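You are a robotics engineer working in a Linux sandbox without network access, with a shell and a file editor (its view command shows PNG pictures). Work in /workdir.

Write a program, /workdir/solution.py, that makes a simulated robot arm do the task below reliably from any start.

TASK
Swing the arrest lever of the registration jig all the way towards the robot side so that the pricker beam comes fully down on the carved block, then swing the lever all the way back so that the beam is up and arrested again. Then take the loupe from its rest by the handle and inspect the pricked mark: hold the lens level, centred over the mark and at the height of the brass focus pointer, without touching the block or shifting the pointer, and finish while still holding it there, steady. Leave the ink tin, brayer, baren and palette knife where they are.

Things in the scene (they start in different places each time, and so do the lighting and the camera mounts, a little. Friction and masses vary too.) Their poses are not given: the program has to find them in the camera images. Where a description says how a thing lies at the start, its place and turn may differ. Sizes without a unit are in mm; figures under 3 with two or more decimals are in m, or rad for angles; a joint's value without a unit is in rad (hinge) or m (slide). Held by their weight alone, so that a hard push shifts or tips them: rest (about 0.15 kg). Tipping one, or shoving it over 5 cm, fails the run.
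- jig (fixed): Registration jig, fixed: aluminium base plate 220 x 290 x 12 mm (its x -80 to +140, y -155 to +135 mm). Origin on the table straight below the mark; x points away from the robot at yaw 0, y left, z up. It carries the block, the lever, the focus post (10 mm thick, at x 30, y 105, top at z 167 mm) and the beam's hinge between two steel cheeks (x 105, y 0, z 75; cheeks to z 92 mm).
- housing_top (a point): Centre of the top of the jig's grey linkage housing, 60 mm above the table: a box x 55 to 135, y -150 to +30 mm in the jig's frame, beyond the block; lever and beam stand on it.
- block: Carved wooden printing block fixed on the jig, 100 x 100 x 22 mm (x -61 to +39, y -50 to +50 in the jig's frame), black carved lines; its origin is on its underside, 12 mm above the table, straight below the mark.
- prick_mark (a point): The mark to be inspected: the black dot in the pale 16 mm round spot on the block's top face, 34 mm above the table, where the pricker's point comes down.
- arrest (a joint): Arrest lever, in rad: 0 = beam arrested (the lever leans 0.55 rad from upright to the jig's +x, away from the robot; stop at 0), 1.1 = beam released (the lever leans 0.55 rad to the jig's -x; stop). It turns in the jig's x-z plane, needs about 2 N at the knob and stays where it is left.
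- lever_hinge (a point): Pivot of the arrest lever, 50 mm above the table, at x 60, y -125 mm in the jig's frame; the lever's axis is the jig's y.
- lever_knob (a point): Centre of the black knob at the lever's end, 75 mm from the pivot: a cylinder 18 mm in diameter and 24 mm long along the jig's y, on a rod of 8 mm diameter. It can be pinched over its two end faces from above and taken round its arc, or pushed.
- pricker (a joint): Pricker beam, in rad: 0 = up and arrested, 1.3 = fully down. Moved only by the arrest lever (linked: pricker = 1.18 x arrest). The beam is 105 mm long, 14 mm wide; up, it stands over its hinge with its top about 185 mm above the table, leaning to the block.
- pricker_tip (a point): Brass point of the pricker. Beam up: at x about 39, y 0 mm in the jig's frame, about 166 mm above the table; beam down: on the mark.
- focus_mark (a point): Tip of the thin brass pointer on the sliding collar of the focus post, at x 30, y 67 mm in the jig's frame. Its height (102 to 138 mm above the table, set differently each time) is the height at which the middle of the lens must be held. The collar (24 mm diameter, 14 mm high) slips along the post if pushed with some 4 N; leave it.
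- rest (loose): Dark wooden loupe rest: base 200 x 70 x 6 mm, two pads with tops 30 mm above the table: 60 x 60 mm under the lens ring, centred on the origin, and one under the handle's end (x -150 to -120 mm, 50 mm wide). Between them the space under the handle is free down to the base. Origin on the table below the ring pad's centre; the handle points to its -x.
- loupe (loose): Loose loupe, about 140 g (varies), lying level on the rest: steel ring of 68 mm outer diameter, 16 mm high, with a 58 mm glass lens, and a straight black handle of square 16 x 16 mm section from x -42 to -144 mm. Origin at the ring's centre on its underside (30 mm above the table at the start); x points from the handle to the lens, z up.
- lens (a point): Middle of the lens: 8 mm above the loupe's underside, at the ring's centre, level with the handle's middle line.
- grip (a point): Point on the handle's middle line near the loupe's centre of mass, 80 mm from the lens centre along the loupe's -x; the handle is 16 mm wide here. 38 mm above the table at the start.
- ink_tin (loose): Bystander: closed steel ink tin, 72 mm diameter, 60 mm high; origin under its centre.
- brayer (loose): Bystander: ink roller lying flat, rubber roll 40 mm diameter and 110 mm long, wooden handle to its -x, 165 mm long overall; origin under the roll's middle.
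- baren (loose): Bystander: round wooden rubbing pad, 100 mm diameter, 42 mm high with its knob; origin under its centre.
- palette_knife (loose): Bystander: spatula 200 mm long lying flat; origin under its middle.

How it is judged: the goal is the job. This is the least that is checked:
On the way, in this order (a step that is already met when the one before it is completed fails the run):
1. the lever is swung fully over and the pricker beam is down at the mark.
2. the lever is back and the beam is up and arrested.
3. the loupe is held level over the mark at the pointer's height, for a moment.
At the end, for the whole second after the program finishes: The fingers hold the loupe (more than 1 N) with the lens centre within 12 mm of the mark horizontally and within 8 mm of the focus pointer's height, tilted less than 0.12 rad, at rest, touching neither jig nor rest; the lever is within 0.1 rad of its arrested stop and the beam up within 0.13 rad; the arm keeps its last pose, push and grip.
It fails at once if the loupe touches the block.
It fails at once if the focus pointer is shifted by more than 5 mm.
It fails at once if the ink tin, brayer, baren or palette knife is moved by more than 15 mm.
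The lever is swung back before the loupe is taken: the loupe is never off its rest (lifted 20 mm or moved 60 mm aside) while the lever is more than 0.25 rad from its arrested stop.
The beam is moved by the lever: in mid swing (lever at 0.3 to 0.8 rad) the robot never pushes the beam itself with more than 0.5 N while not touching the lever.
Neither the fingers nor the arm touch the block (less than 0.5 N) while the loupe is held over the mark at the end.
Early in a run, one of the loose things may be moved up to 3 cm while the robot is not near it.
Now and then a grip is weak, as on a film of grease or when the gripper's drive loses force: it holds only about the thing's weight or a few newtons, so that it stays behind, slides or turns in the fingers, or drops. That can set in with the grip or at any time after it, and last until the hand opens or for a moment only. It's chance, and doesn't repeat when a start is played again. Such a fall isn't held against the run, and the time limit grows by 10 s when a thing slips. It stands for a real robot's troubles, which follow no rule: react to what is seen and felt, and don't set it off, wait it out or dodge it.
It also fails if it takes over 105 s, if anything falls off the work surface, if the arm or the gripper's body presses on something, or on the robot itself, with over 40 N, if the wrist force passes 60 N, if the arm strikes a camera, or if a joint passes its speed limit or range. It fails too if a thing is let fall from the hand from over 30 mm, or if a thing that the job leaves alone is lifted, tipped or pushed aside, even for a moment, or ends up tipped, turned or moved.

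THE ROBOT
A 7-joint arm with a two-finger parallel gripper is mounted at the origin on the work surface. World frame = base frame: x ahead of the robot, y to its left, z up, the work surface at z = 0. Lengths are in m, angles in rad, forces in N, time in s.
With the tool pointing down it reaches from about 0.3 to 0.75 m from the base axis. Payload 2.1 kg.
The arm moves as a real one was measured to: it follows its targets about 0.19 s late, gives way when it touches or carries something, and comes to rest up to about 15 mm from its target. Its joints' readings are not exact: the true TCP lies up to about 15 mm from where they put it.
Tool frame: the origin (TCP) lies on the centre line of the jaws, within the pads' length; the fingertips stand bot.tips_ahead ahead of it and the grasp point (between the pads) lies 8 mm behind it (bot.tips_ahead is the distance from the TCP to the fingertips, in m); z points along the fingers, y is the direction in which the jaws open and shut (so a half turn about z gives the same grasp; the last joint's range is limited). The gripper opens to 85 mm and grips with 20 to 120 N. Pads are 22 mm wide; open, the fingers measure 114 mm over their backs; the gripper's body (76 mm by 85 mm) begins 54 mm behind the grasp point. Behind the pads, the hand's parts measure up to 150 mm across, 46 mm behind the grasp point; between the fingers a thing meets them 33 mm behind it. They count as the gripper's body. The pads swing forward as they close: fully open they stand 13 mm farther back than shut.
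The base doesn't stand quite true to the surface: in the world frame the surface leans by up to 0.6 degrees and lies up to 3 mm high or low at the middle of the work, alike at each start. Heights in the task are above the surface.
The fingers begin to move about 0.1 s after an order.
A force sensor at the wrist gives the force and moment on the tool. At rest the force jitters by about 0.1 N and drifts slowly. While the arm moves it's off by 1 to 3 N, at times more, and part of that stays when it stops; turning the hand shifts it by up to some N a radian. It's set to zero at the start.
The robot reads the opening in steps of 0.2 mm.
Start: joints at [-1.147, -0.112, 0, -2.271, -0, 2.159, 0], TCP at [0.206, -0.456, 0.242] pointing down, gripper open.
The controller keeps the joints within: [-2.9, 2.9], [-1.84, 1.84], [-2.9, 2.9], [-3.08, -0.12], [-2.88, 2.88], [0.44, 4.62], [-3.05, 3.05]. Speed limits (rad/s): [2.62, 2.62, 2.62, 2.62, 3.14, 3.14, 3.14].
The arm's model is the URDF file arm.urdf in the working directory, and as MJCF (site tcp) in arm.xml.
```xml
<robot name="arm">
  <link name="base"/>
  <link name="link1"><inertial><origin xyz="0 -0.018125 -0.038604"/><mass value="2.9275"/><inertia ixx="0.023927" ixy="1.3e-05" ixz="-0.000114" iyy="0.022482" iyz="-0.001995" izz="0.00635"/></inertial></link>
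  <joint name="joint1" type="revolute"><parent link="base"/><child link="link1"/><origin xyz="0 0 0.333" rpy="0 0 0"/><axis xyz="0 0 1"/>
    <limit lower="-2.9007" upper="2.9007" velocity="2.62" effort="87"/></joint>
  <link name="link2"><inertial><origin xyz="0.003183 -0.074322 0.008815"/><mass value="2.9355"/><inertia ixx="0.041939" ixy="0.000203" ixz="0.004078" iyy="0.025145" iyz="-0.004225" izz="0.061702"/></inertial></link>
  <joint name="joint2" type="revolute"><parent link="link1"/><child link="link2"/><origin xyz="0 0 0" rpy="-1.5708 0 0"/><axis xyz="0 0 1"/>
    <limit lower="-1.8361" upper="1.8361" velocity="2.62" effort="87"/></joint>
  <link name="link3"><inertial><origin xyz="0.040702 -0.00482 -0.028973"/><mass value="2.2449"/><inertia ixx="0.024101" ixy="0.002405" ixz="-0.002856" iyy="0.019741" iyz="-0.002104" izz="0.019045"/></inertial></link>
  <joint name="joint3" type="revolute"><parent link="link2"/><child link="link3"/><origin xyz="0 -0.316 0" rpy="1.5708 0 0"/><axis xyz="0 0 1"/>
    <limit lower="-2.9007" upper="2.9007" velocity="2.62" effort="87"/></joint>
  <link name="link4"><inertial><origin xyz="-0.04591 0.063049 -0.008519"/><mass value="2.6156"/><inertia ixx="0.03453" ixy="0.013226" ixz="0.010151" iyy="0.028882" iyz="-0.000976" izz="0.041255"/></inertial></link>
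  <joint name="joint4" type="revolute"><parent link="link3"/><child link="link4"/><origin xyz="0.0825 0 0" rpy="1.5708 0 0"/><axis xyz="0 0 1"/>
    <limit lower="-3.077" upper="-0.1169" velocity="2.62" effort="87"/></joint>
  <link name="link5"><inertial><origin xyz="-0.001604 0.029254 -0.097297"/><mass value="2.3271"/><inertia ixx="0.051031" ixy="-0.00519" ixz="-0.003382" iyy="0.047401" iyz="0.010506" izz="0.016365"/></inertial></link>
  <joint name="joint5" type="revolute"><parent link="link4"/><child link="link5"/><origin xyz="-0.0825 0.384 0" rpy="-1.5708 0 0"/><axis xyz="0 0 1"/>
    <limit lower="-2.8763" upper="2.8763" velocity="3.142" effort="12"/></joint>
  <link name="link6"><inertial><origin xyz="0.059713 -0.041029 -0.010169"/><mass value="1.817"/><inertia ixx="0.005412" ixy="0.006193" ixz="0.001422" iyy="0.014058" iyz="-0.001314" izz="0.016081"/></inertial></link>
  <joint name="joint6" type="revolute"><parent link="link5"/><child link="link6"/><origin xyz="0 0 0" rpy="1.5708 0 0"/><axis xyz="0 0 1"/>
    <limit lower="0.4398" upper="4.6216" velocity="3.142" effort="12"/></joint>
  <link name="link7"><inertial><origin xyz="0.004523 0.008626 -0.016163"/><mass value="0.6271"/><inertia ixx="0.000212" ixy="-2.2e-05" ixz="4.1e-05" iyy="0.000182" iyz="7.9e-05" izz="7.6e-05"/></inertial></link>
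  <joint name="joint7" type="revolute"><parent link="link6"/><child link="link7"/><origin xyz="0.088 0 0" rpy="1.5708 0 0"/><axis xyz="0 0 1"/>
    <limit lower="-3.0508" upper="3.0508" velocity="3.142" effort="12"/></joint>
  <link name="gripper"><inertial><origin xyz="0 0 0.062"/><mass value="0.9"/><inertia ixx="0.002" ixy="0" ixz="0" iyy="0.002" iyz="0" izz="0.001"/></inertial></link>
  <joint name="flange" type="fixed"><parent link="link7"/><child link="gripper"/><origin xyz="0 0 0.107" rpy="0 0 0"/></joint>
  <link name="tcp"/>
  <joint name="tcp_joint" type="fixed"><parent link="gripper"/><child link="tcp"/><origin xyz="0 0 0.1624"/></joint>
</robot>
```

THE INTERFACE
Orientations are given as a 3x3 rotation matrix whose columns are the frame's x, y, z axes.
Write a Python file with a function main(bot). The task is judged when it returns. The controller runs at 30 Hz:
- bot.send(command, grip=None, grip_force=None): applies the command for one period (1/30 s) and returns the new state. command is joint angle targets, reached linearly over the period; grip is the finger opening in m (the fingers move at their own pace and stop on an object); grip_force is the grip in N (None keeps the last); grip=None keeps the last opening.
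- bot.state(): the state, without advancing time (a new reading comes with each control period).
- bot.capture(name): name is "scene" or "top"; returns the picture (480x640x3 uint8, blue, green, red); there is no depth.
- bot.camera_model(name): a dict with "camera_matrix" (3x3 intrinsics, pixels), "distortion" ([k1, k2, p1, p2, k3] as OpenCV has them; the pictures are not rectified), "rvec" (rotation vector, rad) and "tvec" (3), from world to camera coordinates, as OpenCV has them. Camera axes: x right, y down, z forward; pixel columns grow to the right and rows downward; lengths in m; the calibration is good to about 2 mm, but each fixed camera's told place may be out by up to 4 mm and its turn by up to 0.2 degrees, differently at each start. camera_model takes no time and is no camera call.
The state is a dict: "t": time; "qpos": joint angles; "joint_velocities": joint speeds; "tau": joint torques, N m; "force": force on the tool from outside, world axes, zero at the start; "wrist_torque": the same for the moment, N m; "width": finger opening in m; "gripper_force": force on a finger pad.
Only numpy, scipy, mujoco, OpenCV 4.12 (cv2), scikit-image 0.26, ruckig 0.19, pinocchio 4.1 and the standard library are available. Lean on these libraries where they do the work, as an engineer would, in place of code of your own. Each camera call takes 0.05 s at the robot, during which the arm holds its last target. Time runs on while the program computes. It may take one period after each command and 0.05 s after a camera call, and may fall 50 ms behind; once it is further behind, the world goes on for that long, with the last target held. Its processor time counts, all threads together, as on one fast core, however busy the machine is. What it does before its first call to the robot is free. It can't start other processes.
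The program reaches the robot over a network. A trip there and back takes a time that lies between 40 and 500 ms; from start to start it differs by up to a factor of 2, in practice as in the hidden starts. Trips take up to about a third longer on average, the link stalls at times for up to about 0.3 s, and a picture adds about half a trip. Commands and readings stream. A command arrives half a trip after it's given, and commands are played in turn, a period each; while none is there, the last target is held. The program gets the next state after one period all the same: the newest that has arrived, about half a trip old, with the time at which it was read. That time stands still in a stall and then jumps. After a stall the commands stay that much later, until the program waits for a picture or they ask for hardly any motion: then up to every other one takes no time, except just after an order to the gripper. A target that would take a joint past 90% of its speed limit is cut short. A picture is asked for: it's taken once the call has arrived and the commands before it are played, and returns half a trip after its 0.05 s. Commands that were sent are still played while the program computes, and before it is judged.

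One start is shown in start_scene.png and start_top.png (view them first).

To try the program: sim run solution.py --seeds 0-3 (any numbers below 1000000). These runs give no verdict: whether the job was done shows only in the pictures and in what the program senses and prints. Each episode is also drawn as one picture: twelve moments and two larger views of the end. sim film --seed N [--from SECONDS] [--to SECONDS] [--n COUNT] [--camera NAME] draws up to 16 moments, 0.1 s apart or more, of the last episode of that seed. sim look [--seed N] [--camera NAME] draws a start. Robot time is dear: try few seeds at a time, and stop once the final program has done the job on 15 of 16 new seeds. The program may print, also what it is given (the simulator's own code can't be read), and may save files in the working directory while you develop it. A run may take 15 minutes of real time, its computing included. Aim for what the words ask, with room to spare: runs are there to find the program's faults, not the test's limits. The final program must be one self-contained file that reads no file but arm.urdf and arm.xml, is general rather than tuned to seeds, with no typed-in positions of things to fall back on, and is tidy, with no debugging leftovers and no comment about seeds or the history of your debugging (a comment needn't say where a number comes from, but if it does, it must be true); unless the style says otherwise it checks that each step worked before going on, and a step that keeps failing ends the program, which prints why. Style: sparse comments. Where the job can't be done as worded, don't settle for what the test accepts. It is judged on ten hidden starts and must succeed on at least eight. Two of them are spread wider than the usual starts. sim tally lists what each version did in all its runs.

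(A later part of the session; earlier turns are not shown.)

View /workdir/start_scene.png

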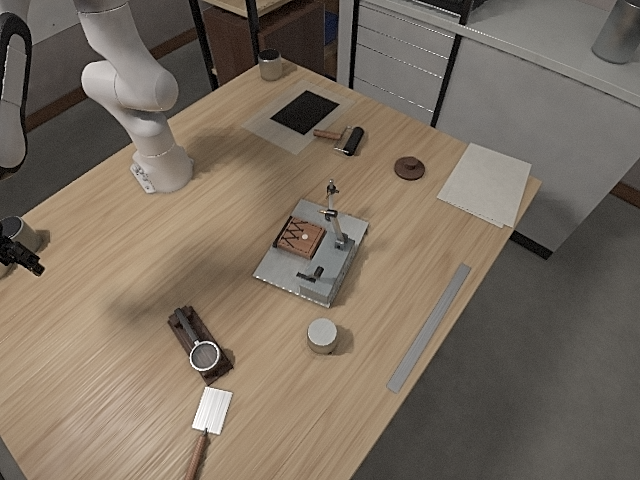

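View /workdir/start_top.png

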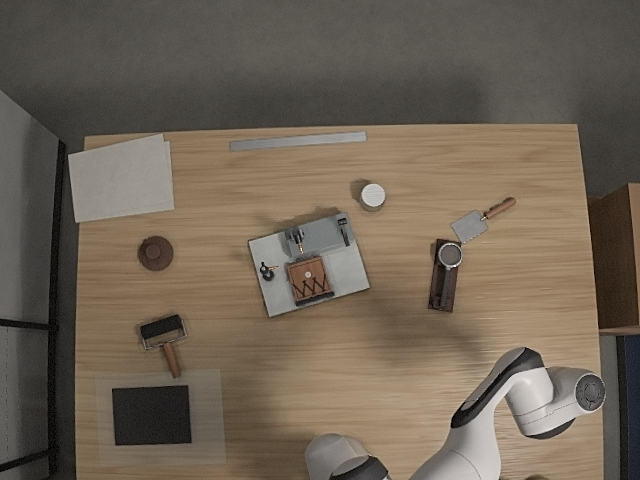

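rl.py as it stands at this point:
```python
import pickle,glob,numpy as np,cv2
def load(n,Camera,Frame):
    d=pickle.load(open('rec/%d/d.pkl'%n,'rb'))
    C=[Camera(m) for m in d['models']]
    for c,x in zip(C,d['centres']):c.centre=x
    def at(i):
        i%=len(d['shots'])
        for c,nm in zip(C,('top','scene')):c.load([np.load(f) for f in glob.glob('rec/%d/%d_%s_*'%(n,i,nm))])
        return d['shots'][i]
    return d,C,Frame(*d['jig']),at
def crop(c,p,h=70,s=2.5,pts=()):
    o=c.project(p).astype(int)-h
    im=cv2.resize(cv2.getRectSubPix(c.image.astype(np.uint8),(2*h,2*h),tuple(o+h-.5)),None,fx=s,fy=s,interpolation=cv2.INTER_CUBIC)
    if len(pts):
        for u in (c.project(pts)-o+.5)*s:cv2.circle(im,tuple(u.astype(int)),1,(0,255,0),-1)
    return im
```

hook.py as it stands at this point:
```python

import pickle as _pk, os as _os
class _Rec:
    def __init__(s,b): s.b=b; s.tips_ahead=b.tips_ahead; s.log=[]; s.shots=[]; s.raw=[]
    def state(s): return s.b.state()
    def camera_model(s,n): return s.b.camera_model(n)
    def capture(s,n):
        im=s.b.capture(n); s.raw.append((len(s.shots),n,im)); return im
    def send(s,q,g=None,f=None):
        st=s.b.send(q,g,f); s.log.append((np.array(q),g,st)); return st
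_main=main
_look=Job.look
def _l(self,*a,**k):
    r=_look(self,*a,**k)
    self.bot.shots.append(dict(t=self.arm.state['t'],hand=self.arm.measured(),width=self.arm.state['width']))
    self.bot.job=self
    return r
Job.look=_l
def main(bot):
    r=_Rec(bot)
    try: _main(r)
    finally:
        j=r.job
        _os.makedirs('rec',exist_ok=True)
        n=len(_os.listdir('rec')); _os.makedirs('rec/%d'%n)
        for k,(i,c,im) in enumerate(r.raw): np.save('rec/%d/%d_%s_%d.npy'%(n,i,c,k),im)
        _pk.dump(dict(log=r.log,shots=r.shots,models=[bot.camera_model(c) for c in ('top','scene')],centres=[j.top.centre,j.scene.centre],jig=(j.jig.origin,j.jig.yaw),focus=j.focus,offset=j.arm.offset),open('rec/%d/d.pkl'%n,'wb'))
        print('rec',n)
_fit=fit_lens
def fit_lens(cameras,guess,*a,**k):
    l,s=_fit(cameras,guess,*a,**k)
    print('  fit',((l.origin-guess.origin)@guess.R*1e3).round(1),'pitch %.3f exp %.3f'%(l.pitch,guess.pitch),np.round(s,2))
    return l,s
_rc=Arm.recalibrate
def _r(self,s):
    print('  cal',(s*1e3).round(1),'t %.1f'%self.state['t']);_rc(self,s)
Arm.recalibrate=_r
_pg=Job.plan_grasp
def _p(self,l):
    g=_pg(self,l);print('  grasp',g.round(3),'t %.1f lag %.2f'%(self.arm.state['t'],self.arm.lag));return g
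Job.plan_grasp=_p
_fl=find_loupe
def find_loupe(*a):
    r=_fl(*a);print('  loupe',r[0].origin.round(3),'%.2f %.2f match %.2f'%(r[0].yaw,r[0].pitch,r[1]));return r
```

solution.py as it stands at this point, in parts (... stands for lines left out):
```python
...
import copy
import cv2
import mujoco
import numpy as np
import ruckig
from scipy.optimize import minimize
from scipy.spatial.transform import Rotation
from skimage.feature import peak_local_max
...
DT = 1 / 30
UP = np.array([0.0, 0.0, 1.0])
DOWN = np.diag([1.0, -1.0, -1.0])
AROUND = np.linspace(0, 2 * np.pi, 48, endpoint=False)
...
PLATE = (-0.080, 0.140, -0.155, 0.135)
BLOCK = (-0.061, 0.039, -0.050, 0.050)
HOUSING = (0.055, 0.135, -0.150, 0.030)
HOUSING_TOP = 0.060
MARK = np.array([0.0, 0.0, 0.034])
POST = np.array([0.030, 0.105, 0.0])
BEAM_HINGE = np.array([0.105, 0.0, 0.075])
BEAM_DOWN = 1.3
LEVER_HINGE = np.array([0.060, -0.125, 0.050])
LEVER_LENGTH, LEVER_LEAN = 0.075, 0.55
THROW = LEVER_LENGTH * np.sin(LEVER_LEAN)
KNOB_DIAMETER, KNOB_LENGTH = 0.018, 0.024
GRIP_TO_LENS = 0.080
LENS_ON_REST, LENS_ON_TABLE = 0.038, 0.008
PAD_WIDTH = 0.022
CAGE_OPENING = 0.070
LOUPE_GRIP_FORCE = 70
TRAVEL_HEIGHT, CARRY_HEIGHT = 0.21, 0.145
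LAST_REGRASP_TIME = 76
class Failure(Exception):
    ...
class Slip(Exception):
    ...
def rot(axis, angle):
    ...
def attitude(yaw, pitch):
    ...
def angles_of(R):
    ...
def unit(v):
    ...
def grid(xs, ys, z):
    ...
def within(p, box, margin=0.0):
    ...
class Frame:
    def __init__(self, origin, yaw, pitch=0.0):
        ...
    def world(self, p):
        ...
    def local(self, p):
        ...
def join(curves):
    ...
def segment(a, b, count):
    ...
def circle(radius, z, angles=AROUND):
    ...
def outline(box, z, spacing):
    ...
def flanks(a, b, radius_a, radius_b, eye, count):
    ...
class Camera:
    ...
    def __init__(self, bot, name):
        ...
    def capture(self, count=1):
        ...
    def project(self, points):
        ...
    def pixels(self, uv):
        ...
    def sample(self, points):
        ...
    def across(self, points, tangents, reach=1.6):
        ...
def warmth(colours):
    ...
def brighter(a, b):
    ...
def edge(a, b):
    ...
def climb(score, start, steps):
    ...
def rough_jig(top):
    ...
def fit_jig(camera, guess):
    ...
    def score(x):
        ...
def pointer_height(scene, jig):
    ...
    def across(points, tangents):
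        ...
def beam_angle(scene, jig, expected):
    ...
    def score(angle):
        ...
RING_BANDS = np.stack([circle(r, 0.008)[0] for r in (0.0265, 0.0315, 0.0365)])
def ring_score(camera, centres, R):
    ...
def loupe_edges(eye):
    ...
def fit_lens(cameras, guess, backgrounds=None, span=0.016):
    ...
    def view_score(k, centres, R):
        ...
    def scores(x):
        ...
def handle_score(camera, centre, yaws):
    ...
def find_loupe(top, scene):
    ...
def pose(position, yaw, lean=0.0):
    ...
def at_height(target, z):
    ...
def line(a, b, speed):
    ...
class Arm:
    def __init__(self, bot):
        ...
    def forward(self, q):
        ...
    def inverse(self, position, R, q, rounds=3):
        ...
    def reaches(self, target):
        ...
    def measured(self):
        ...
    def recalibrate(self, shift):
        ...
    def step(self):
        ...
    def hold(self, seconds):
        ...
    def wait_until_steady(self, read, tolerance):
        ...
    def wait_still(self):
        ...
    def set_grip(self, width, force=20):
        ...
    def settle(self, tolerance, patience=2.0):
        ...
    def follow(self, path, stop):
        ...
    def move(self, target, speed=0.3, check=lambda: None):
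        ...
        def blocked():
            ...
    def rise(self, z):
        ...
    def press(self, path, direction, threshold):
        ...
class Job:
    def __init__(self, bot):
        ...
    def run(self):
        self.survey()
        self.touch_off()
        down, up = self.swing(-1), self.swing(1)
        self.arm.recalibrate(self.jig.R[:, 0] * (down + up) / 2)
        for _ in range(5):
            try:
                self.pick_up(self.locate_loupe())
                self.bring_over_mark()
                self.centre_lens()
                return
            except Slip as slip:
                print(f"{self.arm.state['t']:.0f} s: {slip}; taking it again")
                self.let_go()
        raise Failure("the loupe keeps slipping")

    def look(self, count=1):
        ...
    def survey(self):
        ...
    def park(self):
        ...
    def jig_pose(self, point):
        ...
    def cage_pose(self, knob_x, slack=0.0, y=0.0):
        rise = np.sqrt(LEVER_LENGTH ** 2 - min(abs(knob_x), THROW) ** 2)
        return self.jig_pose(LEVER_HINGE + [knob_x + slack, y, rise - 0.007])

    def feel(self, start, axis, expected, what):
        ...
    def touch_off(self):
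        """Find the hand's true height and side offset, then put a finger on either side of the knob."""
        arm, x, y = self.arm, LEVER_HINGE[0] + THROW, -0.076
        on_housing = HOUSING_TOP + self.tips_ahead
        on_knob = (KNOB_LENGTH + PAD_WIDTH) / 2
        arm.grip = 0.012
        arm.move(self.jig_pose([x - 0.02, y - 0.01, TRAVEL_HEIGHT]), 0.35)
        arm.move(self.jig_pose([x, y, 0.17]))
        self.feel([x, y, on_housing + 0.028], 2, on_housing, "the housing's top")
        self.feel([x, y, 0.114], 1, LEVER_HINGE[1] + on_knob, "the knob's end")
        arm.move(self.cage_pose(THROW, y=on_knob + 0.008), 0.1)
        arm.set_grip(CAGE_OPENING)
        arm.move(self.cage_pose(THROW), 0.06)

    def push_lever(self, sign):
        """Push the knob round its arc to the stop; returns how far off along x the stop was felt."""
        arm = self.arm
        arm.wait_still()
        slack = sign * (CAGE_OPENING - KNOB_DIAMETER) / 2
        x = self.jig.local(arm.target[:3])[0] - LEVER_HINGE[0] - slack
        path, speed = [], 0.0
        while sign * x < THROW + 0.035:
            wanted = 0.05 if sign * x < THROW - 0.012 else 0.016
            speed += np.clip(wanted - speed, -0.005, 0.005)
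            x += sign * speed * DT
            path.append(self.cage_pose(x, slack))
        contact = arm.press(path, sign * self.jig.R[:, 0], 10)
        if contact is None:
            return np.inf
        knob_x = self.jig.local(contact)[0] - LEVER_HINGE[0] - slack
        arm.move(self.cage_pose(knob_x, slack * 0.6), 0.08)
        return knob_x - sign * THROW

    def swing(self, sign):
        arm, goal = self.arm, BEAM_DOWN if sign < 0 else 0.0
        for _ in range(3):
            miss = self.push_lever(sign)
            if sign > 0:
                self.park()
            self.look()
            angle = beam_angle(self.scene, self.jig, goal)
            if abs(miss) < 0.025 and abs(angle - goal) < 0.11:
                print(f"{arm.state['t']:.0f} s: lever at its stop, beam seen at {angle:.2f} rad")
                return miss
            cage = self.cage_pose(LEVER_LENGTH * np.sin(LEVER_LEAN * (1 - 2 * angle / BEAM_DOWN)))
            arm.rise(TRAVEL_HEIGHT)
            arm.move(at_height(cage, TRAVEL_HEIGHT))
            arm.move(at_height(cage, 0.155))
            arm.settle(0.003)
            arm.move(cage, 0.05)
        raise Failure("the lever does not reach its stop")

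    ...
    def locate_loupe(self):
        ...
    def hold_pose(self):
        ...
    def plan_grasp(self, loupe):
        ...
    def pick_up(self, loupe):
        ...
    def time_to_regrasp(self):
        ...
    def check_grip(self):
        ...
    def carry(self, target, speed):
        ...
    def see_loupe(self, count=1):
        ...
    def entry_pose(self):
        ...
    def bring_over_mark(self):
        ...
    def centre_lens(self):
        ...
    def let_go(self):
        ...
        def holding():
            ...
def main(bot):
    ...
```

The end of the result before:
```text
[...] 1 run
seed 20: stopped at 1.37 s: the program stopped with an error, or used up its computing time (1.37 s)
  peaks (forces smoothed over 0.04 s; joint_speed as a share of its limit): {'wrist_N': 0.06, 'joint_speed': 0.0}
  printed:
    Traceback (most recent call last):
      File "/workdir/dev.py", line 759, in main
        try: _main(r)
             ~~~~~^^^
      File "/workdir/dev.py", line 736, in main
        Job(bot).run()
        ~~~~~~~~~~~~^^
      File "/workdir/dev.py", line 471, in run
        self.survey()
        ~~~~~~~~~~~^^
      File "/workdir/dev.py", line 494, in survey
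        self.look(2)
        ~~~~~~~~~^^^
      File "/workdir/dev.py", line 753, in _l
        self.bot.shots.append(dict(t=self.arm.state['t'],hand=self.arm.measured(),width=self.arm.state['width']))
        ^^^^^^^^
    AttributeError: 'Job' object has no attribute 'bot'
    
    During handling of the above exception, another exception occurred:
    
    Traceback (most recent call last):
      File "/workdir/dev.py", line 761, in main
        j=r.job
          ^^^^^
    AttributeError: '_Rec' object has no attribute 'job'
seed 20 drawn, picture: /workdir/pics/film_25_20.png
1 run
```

```bash
cd /workdir; sed -i 's/self\.bot\.shots/self.arm.bot.shots/; s/self\.bot\.job/self.arm.bot.job/' hook.py; cat solution.py hook.py > dev.py; sim run dev.py --seeds 4
```

```text
seed 4: ran (72.96 s, 0.1 s of it while the program computed)
  peaks (forces smoothed over 0.04 s; joint_speed as a share of its limit): {'wrist_N': 13.64, 'joint_speed': 0.36}
  printed:
    mark at [0.55  0.159], pointer at 124.5 mm
      cal [ 0.  -0.   9.8] t 8.9
      cal [-1.3 -5.  -0. ] t 14.6
    24 s: lever at its stop, beam seen at 1.25 rad
    Stopped: the lever does not reach its stop
    rec 3
seed 4 drawn, picture: /workdir/pics/film_26_4.png
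1 run
```

```bash
cd /workdir; cat > t7.py <<'E'
from solution import *
import pickle,sys,glob
np.set_printoptions(suppress=True,precision=1,linewidth=200)
class FB:
    def __init__(s,n):s.n=n;s.d=pickle.load(open('rec/%d/d.pkl'%n,'rb'));s.tips_ahead=.011
    def state(s):return s.d['log'][0][2]
    def camera_model(s,c):return s.d['models'][c=='scene']
    def at(s,i,C):
        i%=len(s.d['shots'])
        for c in C:
            fs=sorted(glob.glob('rec/%d/%d_%s_*'%(s.n,i,c.name)));it=iter(fs);s.capture=lambda _:np.load(next(it));c.capture(len(fs))
        return s.d['shots'][i]
def load(n):
    b=FB(n);C=[Camera(b,c) for c in('top','scene')]
    for c,x in zip(C,b.d['centres']):c.centre=x
    return b,C,Frame(*b.d['jig'])
def dump(n,t0,t1,k=6):
    b,C,J=load(n);A=Arm(b)
    for q,g,s in b.d['log'][::k]:
        if t0<s['t']<t1:print('%.2f'%s['t'],J.local(A.forward(q)[0])*1e3,J.local(A.forward(s['qpos'])[0])*1e3,s['force']@J.R,'%.1f %.1f'%(s['width']*1e3,s['gripper_force']))
if __name__=='__main__':
    dump(int(sys.argv[1]),float(sys.argv[2]),float(sys.argv[3]))
E
python t7.py 3 11 34; python -c "
from t7 import *
from rl import crop
b,C,J=load(3);r=[]
for i in range(len(b.d['shots'])):
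    print(b.at(i,C)['t'],beam_angle(C[1],J,0));r.append(crop(C[1],J.world([.05,-.04,.1]),110,2))
cv2.imwrite('z.png',np.hstack(r))"
```

View /workdir/z.png

```text
11.12 [ 98.3 -75.6 128.1] [102.  -74.8 120.2] [-0.5  1.4  0.4] 12.1 0.0
11.31 [ 98.3 -76.5 128.1] [100.9 -75.2 119.7] [-0.3  1.4 -0. ] 12.1 0.0
11.49 [ 98.3 -79.2 128.1] [100.2 -75.5 119.5] [-0.3  1.5  0.2] 12.1 0.0
11.72 [ 98.3 -82.4 128. ] [100.1 -75.5 119.5] [-0.3  1.6 -0. ] 12.1 0.0
11.92 [ 98.4 -85.6 127.9] [100.3 -76.  119.5] [-0.4  1.5  0.4] 12.1 0.0
12.10 [ 98.4 -88.8 127.9] [101.  -78.  119.5] [-0.   1.2  0. ] 12.1 0.0
12.32 [ 98.4 -92.  127.8] [101.8 -80.4 119.4] [-0.5  1.7  0.4] 12.1 0.0
12.49 [ 98.4 -95.2 127.7] [102.6 -82.5 119.4] [-0.3  1.2 -0.2] 12.1 0.0
12.71 [ 98.4 -98.4 127.7] [103.6 -85.7 119.5] [-0.4  1.4  0.2] 12.1 0.0
12.92 [  98.4 -101.6  127.6] [103.6 -88.9 119.4] [-0.6  1.1  0.2] 12.1 0.0
13.12 [  98.4 -104.8  127.5] [103.5 -92.1 119.5] [-0.3  1.5  0.1] 12.1 0.0
13.31 [  98.4 -108.   127.5] [103.3 -95.3 119.5] [-0.4  2.   0.6] 12.1 0.0
13.51 [  98.5 -111.2  127.4] [103.1 -98.7 119.5] [-0.2  1.4 -0.1] 12.1 0.0
13.71 [  98.5 -114.4  127.4] [ 102.9 -102.   119.5] [-0.4  1.8  0.1] 12.1 0.0
13.90 [  98.5 -117.6  127.3] [ 102.8 -105.1  119.5] [-0.2  1.8  0.1] 12.1 0.0
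14.11 [  98.5 -120.8  127.3] [ 102.6 -106.8  119.6] [ 0.8  4.2 -0.8] 12.1 1.3
14.32 [  98.5 -124.   127.2] [ 102.6 -106.9  119.6] [ 0.6  5.3 -0.9] 12.1 1.8
14.50 [  98.5 -127.2  127.1] [ 102.6 -107.1  119.6] [ 0.5  6.6 -0.7] 12.1 2.5
14.71 [  98.5 -127.4  127. ] [ 102.6 -107.3  119.6] [ 0.8  8.4 -1.1] 12.1 3.4
14.91 [  98.5 -119.1  124.8] [ 102.5 -107.4  119.6] [ 1.1  9.6 -1.7] 12.1 4.1
15.12 [  98.6 -105.8  121.4] [ 102.5 -107.4  119.6] [ 1.   9.  -1.2] 12.1 3.8
15.28 [ 98.6 -99.2 119.7] [ 102.4 -107.1  119.6] [ 1.6  5.6 -0.5] 12.1 2.3
15.51 [ 98.6 -98.9 119.6] [ 101.7 -106.3  119.1] [ 0.1  1.  -0.3] 12.1 0.0
15.72 [ 98.6 -98.9 119.6] [  99.2 -102.2  118.1] [-0.4  1.1  0.3] 12.1 0.0
15.91 [ 98.6 -98.9 119.6] [  98.5 -100.3  118.1] [-0.4  1.3  0.4] 37.8 0.0
16.12 [ 98.6 -98.9 119.6] [  98.5 -100.3  118.1] [-0.2  1.1  0.5] 68.2 0.0
16.32 [ 98.6 -98.9 119.6] [  98.5 -100.3  118.1] [-0.4  0.7  0.1] 70.0 0.0
16.52 [  98.6 -101.1  119.6] [  98.5 -100.3  118.1] [-0.7  0.8  0.2] 70.0 0.0
16.71 [  98.6 -109.6  119.5] [  98.5 -100.3  118.1] [-0.5  1.2  0.4] 70.0 0.0
16.92 [  98.7 -121.   119.3] [  98.3 -100.4  117.8] [-0.3  1.1  0.1] 70.0 0.0
17.11 [  98.7 -128.5  119.2] [  97.9 -104.3  116.5] [-0.6  1.5  0.2] 70.0 0.0
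17.31 [  98.7 -129.9  119.2] [  98.8 -115.1  114.4] [-0.7  1.5  0.5] 70.0 0.0
17.52 [  98.7 -129.9  119.2] [  99.8 -125.1  112.8] [-0.2  1.6  0.1] 70.0 0.0
17.71 [  98.7 -129.9  119.2] [  99.9 -127.3  112.4] [-0.2  1.9  0.1] 70.0 0.0
17.91 [  98.7 -129.9  119.2] [  99.9 -127.3  112.4] [-0.3  2.   0.4] 70.0 0.0
18.11 [  98.2 -129.9  119.2] [  99.9 -127.3  112.4] [-0.1  1.8  0.3] 70.0 0.0
18.32 [  92.7 -129.9  119.1] [  99.9 -127.3  112.4] [-0.1  1.5  0.2] 70.0 0.0
18.50 [  82.9 -129.9  119. ] [  99.5 -127.4  112.3] [-0.2  1.4  0.2] 70.0 0.0
18.72 [  72.9 -130.   118.9] [  95.2 -128.6  111.9] [-0.3  1.7 -0.1] 70.0 0.0
18.92 [  62.9 -130.   123.8] [  87.3 -130.6  111.6] [-0.3  1.1 -0. ] 70.0 0.0
19.12 [  53.  -130.   127.2] [  81.7 -130.7  113.7] [ 1.9  0.9 -0.3] 70.0 1.3
19.32 [  43. -130.  129.] [  73.6 -130.8  118.4] [2.8 1.1 0.7] 70.0 1.2
19.51 [  33.  -130.   129.5] [  63.7 -130.9  122.6] [1.7 1.2 0.8] 70.0 1.1
19.71 [  23.  -130.   128.7] [  53.3 -131.   125.5] [1.6 1.3 1.2] 70.0 1.0
19.91 [  13.  -130.   126.5] [  43.1 -131.1  126.8] [1.5 1.4 1.4] 70.0 0.8
20.09 [   3.6 -130.   123. ] [  33.3 -131.1  126.3] [1.4 1.2 1.4] 70.0 0.7
20.30 [  -1.2 -130.   120.7] [  22.4 -131.1  123.8] [1.4 1.  1.4] 70.0 0.7
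20.50 [  -4.4 -130.   118.9] [  12.2 -131.1  120.2] [1.1 1.2 1.2] 70.0 0.9
20.70 [  -7.6 -130.   118.1] [   7.4 -130.7  117.7] [2.9 1.2 0.6] 70.0 1.6
20.89 [ -10.8 -130.   118.1] [   7.2 -130.7  117.3] [3.7 1.8 1.4] 70.0 2.0
21.10 [ -13.9 -130.   118.1] [   6.9 -130.6  117.2] [4.7 1.9 0.9] 70.0 2.5
21.27 [ -17.1 -130.   118.1] [   6.7 -130.5  117.1] [6.  1.8 0.2] 70.0 2.9
21.49 [ -20.3 -130.   118.1] [   6.5 -130.4  116.9] [ 7.8  2.  -0.7] 70.0 3.7
21.69 [ -23.5 -130.   118. ] [   6.4 -130.3  116.7] [ 9.5  2.  -1.1] 70.0 4.4
21.92 [ -22.9 -130.   118.2] [   6.3 -130.2  116.5] [11.5  1.8 -2. ] 70.0 5.3
22.12 [ -13.8 -130.   119.4] [   6.2 -130.1  116.4] [13.1  2.  -3. ] 70.0 6.0
22.29 [   1.5 -130.   121.5] [   6.2 -130.1  116.3] [12.9  1.9 -2.8] 70.0 5.9
22.52 [  13.4 -130.1  123.2] [   6.5 -130.   116.5] [10.   1.5 -4.3] 70.0 4.4
22.72 [  16.6 -130.1  123.6] [   7.  -130.   117.6] [ 2.5  0.5 -1.4] 70.0 1.3
23.70 [  16.6 -130.1  123.6] [  12.3 -128.3  121.2] [-0.5  1.3  0.3] 70.0 0.0
23.90 [  16.6 -130.1  123.6] [  12.3 -128.3  121.2] [-0.4  1.1 -0. ] 70.0 0.0
24.09 [  16.6 -130.1  123.6] [  12.3 -128.3  121.2] [-0.9  0.9  0.5] 70.0 0.0
24.28 [  16.6 -130.1  123.6] [  12.3 -128.3  121.2] [-0.6  1.   0.2] 70.0 0.0
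24.49 [  20.1 -130.1  117.7] [  12.3 -128.3  121.2] [-0.7  0.9  0.3] 70.0 0.0
24.70 [  29.1 -130.1  117.7] [  11.7 -128.5  119.5] [-0.3  1.8  0.4] 70.0 0.0
24.88 [  39.1 -130.1  117.7] [  12.9 -128.8  116.4] [-0.5  0.9 -0.3] 70.0 0.0
25.09 [  49.1 -130.1  119.1] [  21.7 -128.5  116.6] [ 0.   1.1 -0.1] 70.0 0.0
25.30 [  59.1 -130.1  123.7] [  32.4 -128.3  116.7] [-0.5  1.4 -0.4] 70.0 0.0
25.49 [  69.1 -130.1  126.7] [  41.9 -128.2  117.3] [-0.5  1.1 -0.3] 70.0 0.0
25.68 [  79.1 -130.1  128.2] [  51.6 -128.1  121.2] [-0.   1.6  0.1] 70.0 0.0
25.90 [  89.2 -130.1  128.4] [  60.2 -128.3  124.9] [-3.1  2.3  0.7] 70.0 1.5
26.07 [  99.2 -130.1  127.3] [  62.7 -128.3  126. ] [-5.3  1.2  2.3] 70.0 2.4
26.30 [ 109.2 -130.1  124.7] [  70.6 -128.5  130.5] [-5.8  1.4  4.9] 70.0 2.9
26.48 [ 118.2 -130.1  121.1] [  77.9 -128.7  133.9] [-6.8  0.7  7.3] 70.0 3.4
26.70 [ 122.3 -130.1  119. ] [  90.4 -128.9  137.9] [-4.8  0.6 10.4] 70.0 3.9
26.88 [ 125.5 -130.1  117.3] [ 102.3 -129.1  138.4] [-3.2  1.4  6.1] 70.0 1.9
27.10 [ 128.7 -130.1  117.3] [ 107.6 -129.3  123. ] [-2.6  1.6  1.7] 70.0 1.1
27.27 [ 131.9 -130.1  117.3] [ 111.1 -129.   116.8] [-2.2  1.4  2.2] 70.0 1.1
27.49 [ 135.1 -130.1  117.3] [ 116.  -128.9  116.3] [-2.3  0.8  0.7] 70.0 1.0
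27.70 [ 138.3 -130.1  117.3] [ 119.7 -128.9  115.9] [-2.5  1.2  0.8] 70.0 1.0
27.90 [ 141.5 -130.1  117.3] [ 123.3 -128.9  115.3] [-3.  1.  1.] 70.0 1.2
28.10 [ 144.7 -130.1  117.3] [ 126.  -128.9  114.6] [-3.2  0.9  0.4] 70.0 1.3
28.28 [ 147.9 -130.1  117.3] [ 128.3 -128.9  113.8] [-3.1  0.7 -0.3] 70.0 1.2
28.48 [ 151.1 -130.1  117.2] [ 130.9 -129.   112.8] [-3.1  0.5 -0.7] 70.0 1.2
28.69 [ 154.3 -130.1  117.2] [ 133.6 -129.   111.7] [-3.5  0.6 -0.3] 70.0 1.1
28.89 [ 157.5 -130.1  117.2] [ 135.1 -129.   111.4] [-5.4  1.  -0.3] 70.0 1.9
29.09 [ 160.2 -130.1  117.2] [ 135.3 -129.1  111.1] [-6.3  1.5 -0.4] 70.0 2.5
29.30 [ 160.2 -130.1  117.2] [ 135.5 -129.2  110.8] [-7.6  0.6 -0.1] 70.0 3.1
29.47 [ 160.2 -130.1  117.2] [ 135.7 -129.2  110.5] [-8.6  1.2  0.1] 70.0 3.6
29.70 [ 160.2 -130.1  117.4] [ 135.7 -129.2  110.4] [-9.2  0.9  0.2] 70.0 3.7
29.90 [ 160.2 -130.1  128.7] [ 135.7 -129.2  110.4] [-9.3  0.5  0.1] 70.0 3.7
30.10 [ 160.2 -130.1  162. ] [ 135.7 -129.2  110.5] [-9.1  1.1 -0.9] 70.0 3.4
30.30 [ 160.2 -130.1  199.6] [ 138.  -128.9  114.6] [-8.1  1.3 -2.7] 70.0 3.2
30.50 [ 160.2 -130.1  218.5] [ 140.9 -128.2  130.8] [-2.2  1.7 -3.3] 70.0 0.0
30.70 [ 160.  -130.1  220.1] [ 160.4 -126.2  181.8] [-0.3  1.8  1.1] 70.0 0.0
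30.86 [ 149.9 -131.5  220.7] [ 162.1 -127.   211.3] [-0.3  1.6  1.7] 70.0 0.0
31.06 [ 120.  -135.3  222.4] [ 160.8 -127.3  218.1] [-0.6  1.5 -0.4] 70.0 0.0
31.28 [  83.9 -140.   224.6] [ 157.6 -128.2  215.2] [0.8 1.  0.4] 70.0 0.0
31.50 [  47.7 -144.7  226.7] [ 134.8 -133.6  212.3] [ 0.5  1.2 -0. ] 70.0 0.0
31.68 [  11.6 -149.4  228.8] [ 104.5 -138.1  217. ] [-0.2  1.1  1. ] 70.0 0.0
31.90 [ -24.5 -154.1  231. ] [  63.6 -142.7  222.5] [ 0.2  0.4 -1.2] 70.0 0.0
32.09 [ -60.7 -158.8  233.1] [  27.3 -147.5  224.7] [ 0.3 -0.2  0.3] 70.0 0.0
32.30 [ -96.8 -163.5  235.3] [ -11.5 -152.7  226.8] [ 1.7  0.1 -0.4] 70.0 0.0
32.47 [-133.  -168.2  237.4] [ -42.3 -156.8  228.8] [ 0.8 -0.2 -0.5] 70.0 0.0
32.68 [-162.9 -172.   239.2] [ -81.3 -161.7  231.6] [ 2.2 -0.3 -0.3] 70.0 0.0
32.89 [-173.  -173.4  239.8] [-116.6 -165.6  233.5] [ 1.5 -0.5 -0.4] 70.0 0.0
33.10 [-173.2 -173.4  239.8] [-149.1 -169.6  235.4] [ 1.1 -0.3  0.6] 70.0 0.0
1.4167 0.0
23.5667 1.25
34.2083 0.0
49.05 0.0
64.7333 0.0
```

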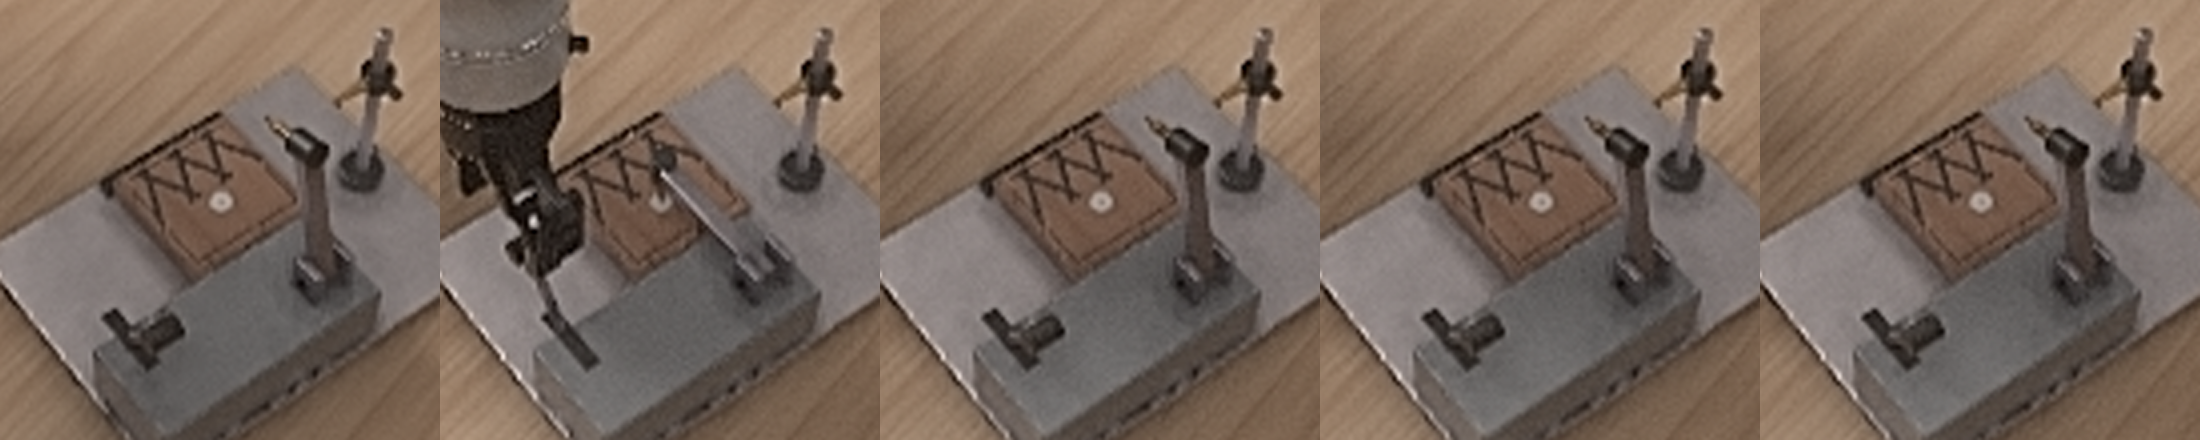

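```bash
cd /workdir; python - <<'E'
s=open('solution.py').read()
a=s.index("    def push_lever");b=s.index("    def swing")
s=s[:a]+'''    def push_lever(self, sign):
        """Push the knob round its arc; returns whether the stop was felt where it belongs."""
        arm, along = self.arm, self.jig.R[:, 0]
        slack = sign * (CAGE_OPENING - KNOB_DIAMETER) / 2
        lead = slack + sign * 0.006  # the arm yields under the push
        x = self.jig.local(arm.target[:3])[0] - LEVER_HINGE[0] - lead
        path, speed = [], 0.0
        while sign * x < THROW + 0.045:
            wanted = 0.05 if sign * x < THROW - 0.012 else 0.02
            speed += np.clip(wanted - speed, -0.005, 0.005)
            x += sign * speed * DT
            path.append(self.cage_pose(x, lead))
        contact = arm.press(path, sign * along, 8)
        # Near the stop the fingertip bears on the rod, a little before it would meet the knob.
        miss = self.jig.local(arm.measured()[0])[0] - LEVER_HINGE[0] - slack - sign * (THROW - 0.005)
        stopped = contact is not None and abs(miss) < 0.022
        if stopped:
            arm.recalibrate(miss * along * (1.0 if sign < 0 else 0.5))
        arm.move(np.r_[arm.measured()[0][:2] - 0.4 * slack * along[:2], arm.target[2:]], 0.08)
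        return stopped

'''+s[b:]
s=s.replace("miss = self.push_lever(sign)","stopped = self.push_lever(sign)").replace("if abs(miss) < 0.025 and abs(angle - goal) < 0.11:","if stopped and abs(angle - goal) < 0.11:").replace("                return miss\n","                return\n")
s=s.replace("""        down, up = self.swing(-1), self.swing(1)
        self.arm.recalibrate(self.jig.R[:, 0] * (down + up) / 2)
""","""        self.swing(-1)
        self.swing(1)
""")
s=s.replace("rise - 0.007","rise - 0.013")
s=s.replace("""        arm.move(self.cage_pose(THROW), 0.06)
""","""        arm.move(self.cage_pose(THROW), 0.06)
        arm.settle(0.004, 1.0)
""")
s=s.replace("            arm.move(cage, 0.05)\n","            arm.move(cage, 0.05)\n            arm.wait_still()\n")
open('solution.py','w').write(s)
E
cat solution.py hook.py > dev.py; sim run dev.py --seeds 4;python t7.py 4 17 32
```

```text
seed 4: ran (92.45 s, 0.48 s of it while the program computed)
  peaks (forces smoothed over 0.04 s; joint_speed as a share of its limit): {'wrist_N': 12.51, 'joint_speed': 0.58}
  printed:
    mark at [0.55  0.159], pointer at 124.5 mm
      cal [ 0.  -0.   9.8] t 8.8
      cal [-1.3 -5.  -0. ] t 14.6
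      cal [ 8.7 -2.3 -0. ] t 21.2
    23 s: lever at its stop, beam seen at 1.25 rad
      cal [ 3.  -0.8 -0. ] t 27.1
    32 s: lever at its stop, beam seen at 0.00 rad
      loupe [ 0.536 -0.298  0.031] 0.58 0.00 match 0.66
      grasp [ 0.471 -0.34   0.03   0.578  0.34 ] t 32.5 lag 0.55
      fit [ 0.4 -2.7 -7.4] pitch 0.001 exp 0.006 [0.72 0.73]
      fit [-1.1 -6.9 -9.7] pitch -0.104 exp 0.000 [0.43 0.45]
    53 s: the loupe has moved in the fingers; taking it again
      loupe [ 0.53  -0.296  0.031] 0.58 0.00 match 0.66
      grasp [ 0.465 -0.339  0.03   0.578  0.34 ] t 65.9 lag 0.55
      fit [-0.3 -3.5 -6.9] pitch -0.071 exp 0.005 [0.67 0.79]
      fit [ 1.  -8.6 -6. ] pitch 0.037 exp 0.000 [0.43 0.39]
      fit [-1.3  0.1 -0.2] pitch -0.079 exp -0.001 [0.48 0.5 ]
    91 s: lens held [ 0.2  0.5 -1.6] mm from its goal
    rec 4
seed 4 drawn, picture: /workdir/pics/film_27_4.png
1 run
17.07 [  98.7 -123.8  113.2] [  95.6 -101.6  112.9] [-0.4  1.6  0.3] 70.0 0.0
17.27 [  98.7 -129.5  113.1] [  95.8 -107.2  111.6] [-0.6  1.2  0. ] 70.0 0.0
17.48 [  98.7 -130.   113.1] [  97.  -119.4  109.3] [ 0.4  1.3 -0.1] 70.0 0.0
17.68 [  98.7 -130.   113.1] [  98.1 -127.2  107.9] [0.5 1.2 0.3] 70.0 0.0
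17.88 [  98.7 -130.   113.1] [  98.2 -128.1  107.7] [-0.3  1.3 -0.1] 70.0 0.0
18.07 [  98.7 -130.   113.1] [  98.2 -128.1  107.7] [0.  1.6 0.2] 70.0 0.0
18.27 [  97.  -130.   113.1] [  98.2 -128.1  107.7] [-0.1  1.4  0.2] 70.0 0.0
18.47 [  89.6 -130.   113. ] [  98.2 -128.1  107.7] [0.2 1.4 0. ] 70.0 0.0
18.65 [  79.6 -130.   112.9] [  97.8 -128.2  107.2] [-0.1  1.   0.3] 70.0 0.0
18.87 [  69.6 -130.   112.8] [  93.1 -129.5  105.5] [0.1 1.2 0.4] 70.0 0.0
19.07 [  59.6 -130.   116.5] [  84.6 -131.   105.2] [2.2 1.6 0.9] 70.0 1.6
19.27 [  49.6 -130.   120.3] [  79.8 -130.8  108.1] [2.8 1.4 0.9] 70.0 1.5
19.48 [  39.7 -130.   122.6] [  71.5 -130.9  112.6] [2.7 1.  0.9] 70.0 1.3
19.68 [  29.7 -130.   123.4] [  60.8 -131.   116.9] [2.5 1.  1.7] 70.0 1.1
19.87 [  19.7 -130.1  122.9] [  50.3 -131.2  119.5] [1.9 1.1 1.5] 70.0 1.0
20.07 [   9.7 -130.1  121.1] [  39.6 -131.2  120.5] [1.6 1.3 1.7] 70.0 0.8
20.27 [  -0.3 -130.1  117.8] [  28.6 -131.1  119.9] [1.4 1.6 1.7] 70.0 0.7
20.46 [  -6.8 -130.1  114.8] [  19.4 -131.   117.7] [1.8 2.  1.2] 70.0 1.0
20.65 [ -10.8 -130.1  112.5] [  10.2 -130.9  114. ] [ 2.   2.1 -0.3] 70.0 0.9
20.87 [ -14.7 -130.1  112. ] [   9.3 -130.5  113.1] [6.5 1.7 0.4] 70.0 2.8
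21.07 [ -18.7 -130.1  112. ] [   9.  -130.3  112.7] [7.2 1.8 0.5] 70.0 3.5
21.26 [ -21.3 -130.1  112. ] [   8.7 -130.2  112.5] [ 9.   1.7 -0.2] 70.0 4.0
21.47 [ -16.9 -130.1  112. ] [   8.5 -130.   112.3] [11.4  1.6 -1.1] 70.0 4.6
21.65 [  -3.8 -130.1  111.9] [   8.4 -129.9  112.2] [11.5  2.  -1.5] 70.0 4.7
21.88 [  11.  -130.1  111.8] [   8.4 -129.9  112.2] [11.2  1.9 -1.4] 70.0 4.5
22.07 [  18.4 -130.1  111.8] [   9.1 -129.8  112.6] [ 5.   0.9 -0.8] 70.0 1.9
23.02 [  19.1 -130.1  111.8] [  14.8 -128.3  109.3] [ 0.1  1.6 -0. ] 70.0 0.0
23.21 [  23.6 -130.1  111.7] [  14.8 -128.3  109.3] [-0.3  1.4  0.1] 70.0 0.0
23.42 [  33.2 -130.1  111.7] [  15.  -128.3  109.4] [-0.5  1.3 -0.2] 70.0 0.0
23.61 [  43.2 -130.1  111.6] [  17.5 -128.3  110.2] [-0.7  1.2 -0.4] 70.0 0.0
23.82 [  53.2 -130.1  111.6] [  25.6 -128.3  111. ] [-0.1  1.3  0.3] 70.0 0.0
24.02 [  63.2 -130.1  112.5] [  36.  -128.4  110.9] [0.1 1.9 0.2] 70.0 0.0
24.22 [  73.2 -130.1  117.3] [  45.6 -128.3  110.5] [-0.3  1.4 -0. ] 70.0 0.0
24.43 [  83.2 -130.1  120.4] [  56.  -128.3  111. ] [ 0.1  1.2 -0.4] 70.0 0.0
24.62 [  93.2 -130.1  122.1] [  61.7 -128.5  113.4] [-3.5  1.1 -0.1] 70.0 1.6
24.82 [ 103.2 -130.1  122.4] [  68.3 -128.7  117.4] [-3.8  0.8  1.3] 70.0 1.8
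25.02 [ 113.2 -130.1  121.4] [  77.7 -128.9  121.9] [-4.1  0.   3.2] 70.0 2.0
25.20 [ 123.2 -130.1  119. ] [  87.2 -129.1  125.1] [-3.7  1.2  3.2] 70.0 1.8
25.41 [ 132.2 -130.1  115.5] [  98.8 -128.9  124.8] [-3.3  1.5  2.9] 70.0 1.4
25.62 [ 136.7 -130.1  113.2] [ 110.2 -128.7  121.3] [-2.6  1.4  1.8] 70.0 1.2
25.82 [ 140.7 -130.2  111.3] [ 120.4 -128.6  116.9] [-1.7  1.3  1.8] 70.0 1.0
25.98 [ 144.7 -130.2  111.2] [ 126.  -128.6  114.8] [-2.5  1.4  2.5] 70.0 1.4
26.23 [ 148.7 -130.2  111.2] [ 131.1 -128.7  112.9] [-2.2  1.   2. ] 70.0 1.3
26.43 [ 152.8 -130.2  111.2] [ 134.2 -128.7  111.5] [-2.6  1.1  1.1] 70.0 1.2
26.62 [ 156.8 -130.2  111.2] [ 134.8 -128.8  111.1] [-4.6  1.   2.7] 70.0 2.4
26.82 [ 160.8 -130.2  111.2] [ 135.1 -128.9  110.7] [-6.5  1.4  2.9] 70.0 3.3
27.02 [ 164.8 -130.2  111.2] [ 135.3 -128.9  110.4] [-7.9  1.2  2.8] 70.0 3.9
27.19 [ 164.2 -130.1  111.2] [ 135.5 -129.   110.1] [-9.3  1.6  3.7] 70.0 4.6
27.42 [ 155.2 -129.8  111.2] [ 135.8 -129.1  109.7] [-11.1   1.3   4. ] 70.0 5.5
27.59 [ 139.9 -129.4  111.1] [ 135.8 -129.2  109.5] [-10.9   1.    4.5] 70.0 5.6
27.81 [ 128.  -129.   111.1] [ 135.6 -129.2  109.3] [-9.5  1.4  5.8] 70.0 5.4
28.02 [ 124.9 -128.9  111.1] [ 134.7 -129.2  109.3] [-3.   1.8  5.1] 70.0 2.6
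28.23 [ 124.9 -128.9  114.1] [ 132.3 -129.5  108.6] [-0.4  1.   0.2] 70.0 0.0
28.41 [ 124.9 -128.9  136.8] [ 127.6 -130.6  104.3] [-0.2  1.3  0.7] 70.0 0.0
28.62 [ 124.9 -128.9  175.5] [ 127.2 -130.6  106. ] [-0.8  1.3 -0.6] 70.0 0.0
28.82 [ 124.9 -128.9  208.6] [ 131.  -129.5  122.2] [ 0.3  1.8 -1.3] 70.0 0.0
29.02 [ 124.9 -128.9  219.8] [ 129.7 -129.7  156.6] [-0.3  1.8 -0.2] 70.0 0.0
29.22 [ 123.7 -129.1  220.1] [ 128.5 -130.   197.2] [-0.9  1.1  0.7] 70.0 0.0
29.42 [ 109.2 -131.4  221.1] [ 127.1 -130.4  216.1] [-0.4  1.4  0.8] 70.0 0.0
29.61 [  80.1 -135.9  223.1] [ 126.2 -130.4  216.4] [-0.5  1.3  0.1] 70.0 0.0
29.79 [  49.1 -140.7  225.2] [ 120.5 -130.6  213.5] [1.4 1.2 0.6] 70.0 0.0
30.02 [  18.1 -145.6  227.4] [  92.8 -134.7  213.9] [ 0.5 -0.6  0.5] 70.0 0.0
30.23 [ -12.9 -150.4  229.5] [  61.6 -139.4  219.5] [0.7 0.7 0. ] 70.0 0.0
30.42 [ -43.9 -155.2  231.7] [  30.7 -144.3  223.1] [ 0.3  0.9 -0.9] 70.0 0.0
30.61 [ -74.9 -160.   233.8] [   0.6 -149.1  225.1] [0.9 0.3 0.7] 70.0 0.0
30.82 [-105.9 -164.9  236. ] [ -31.8 -154.2  227.2] [ 1.3 -0.2  1. ] 70.0 0.0
30.99 [-136.6 -169.6  238.1] [ -59.1 -158.4  229.4] [ 0.6  0.1 -1. ] 70.0 0.0
31.22 [-157.1 -172.8  239.5] [ -92.9 -163.4  232. ] [ 2.3 -0.5  0.4] 70.0 0.0
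31.41 [-161.1 -173.4  239.8] [-120.1 -167.1  233.7] [ 1.7 -0.3  0. ] 70.0 0.0
31.62 [-161.1 -173.4  239.8] [-145.1 -171.   235.8] [ 1.6 -0.2  0.2] 70.0 0.0
```

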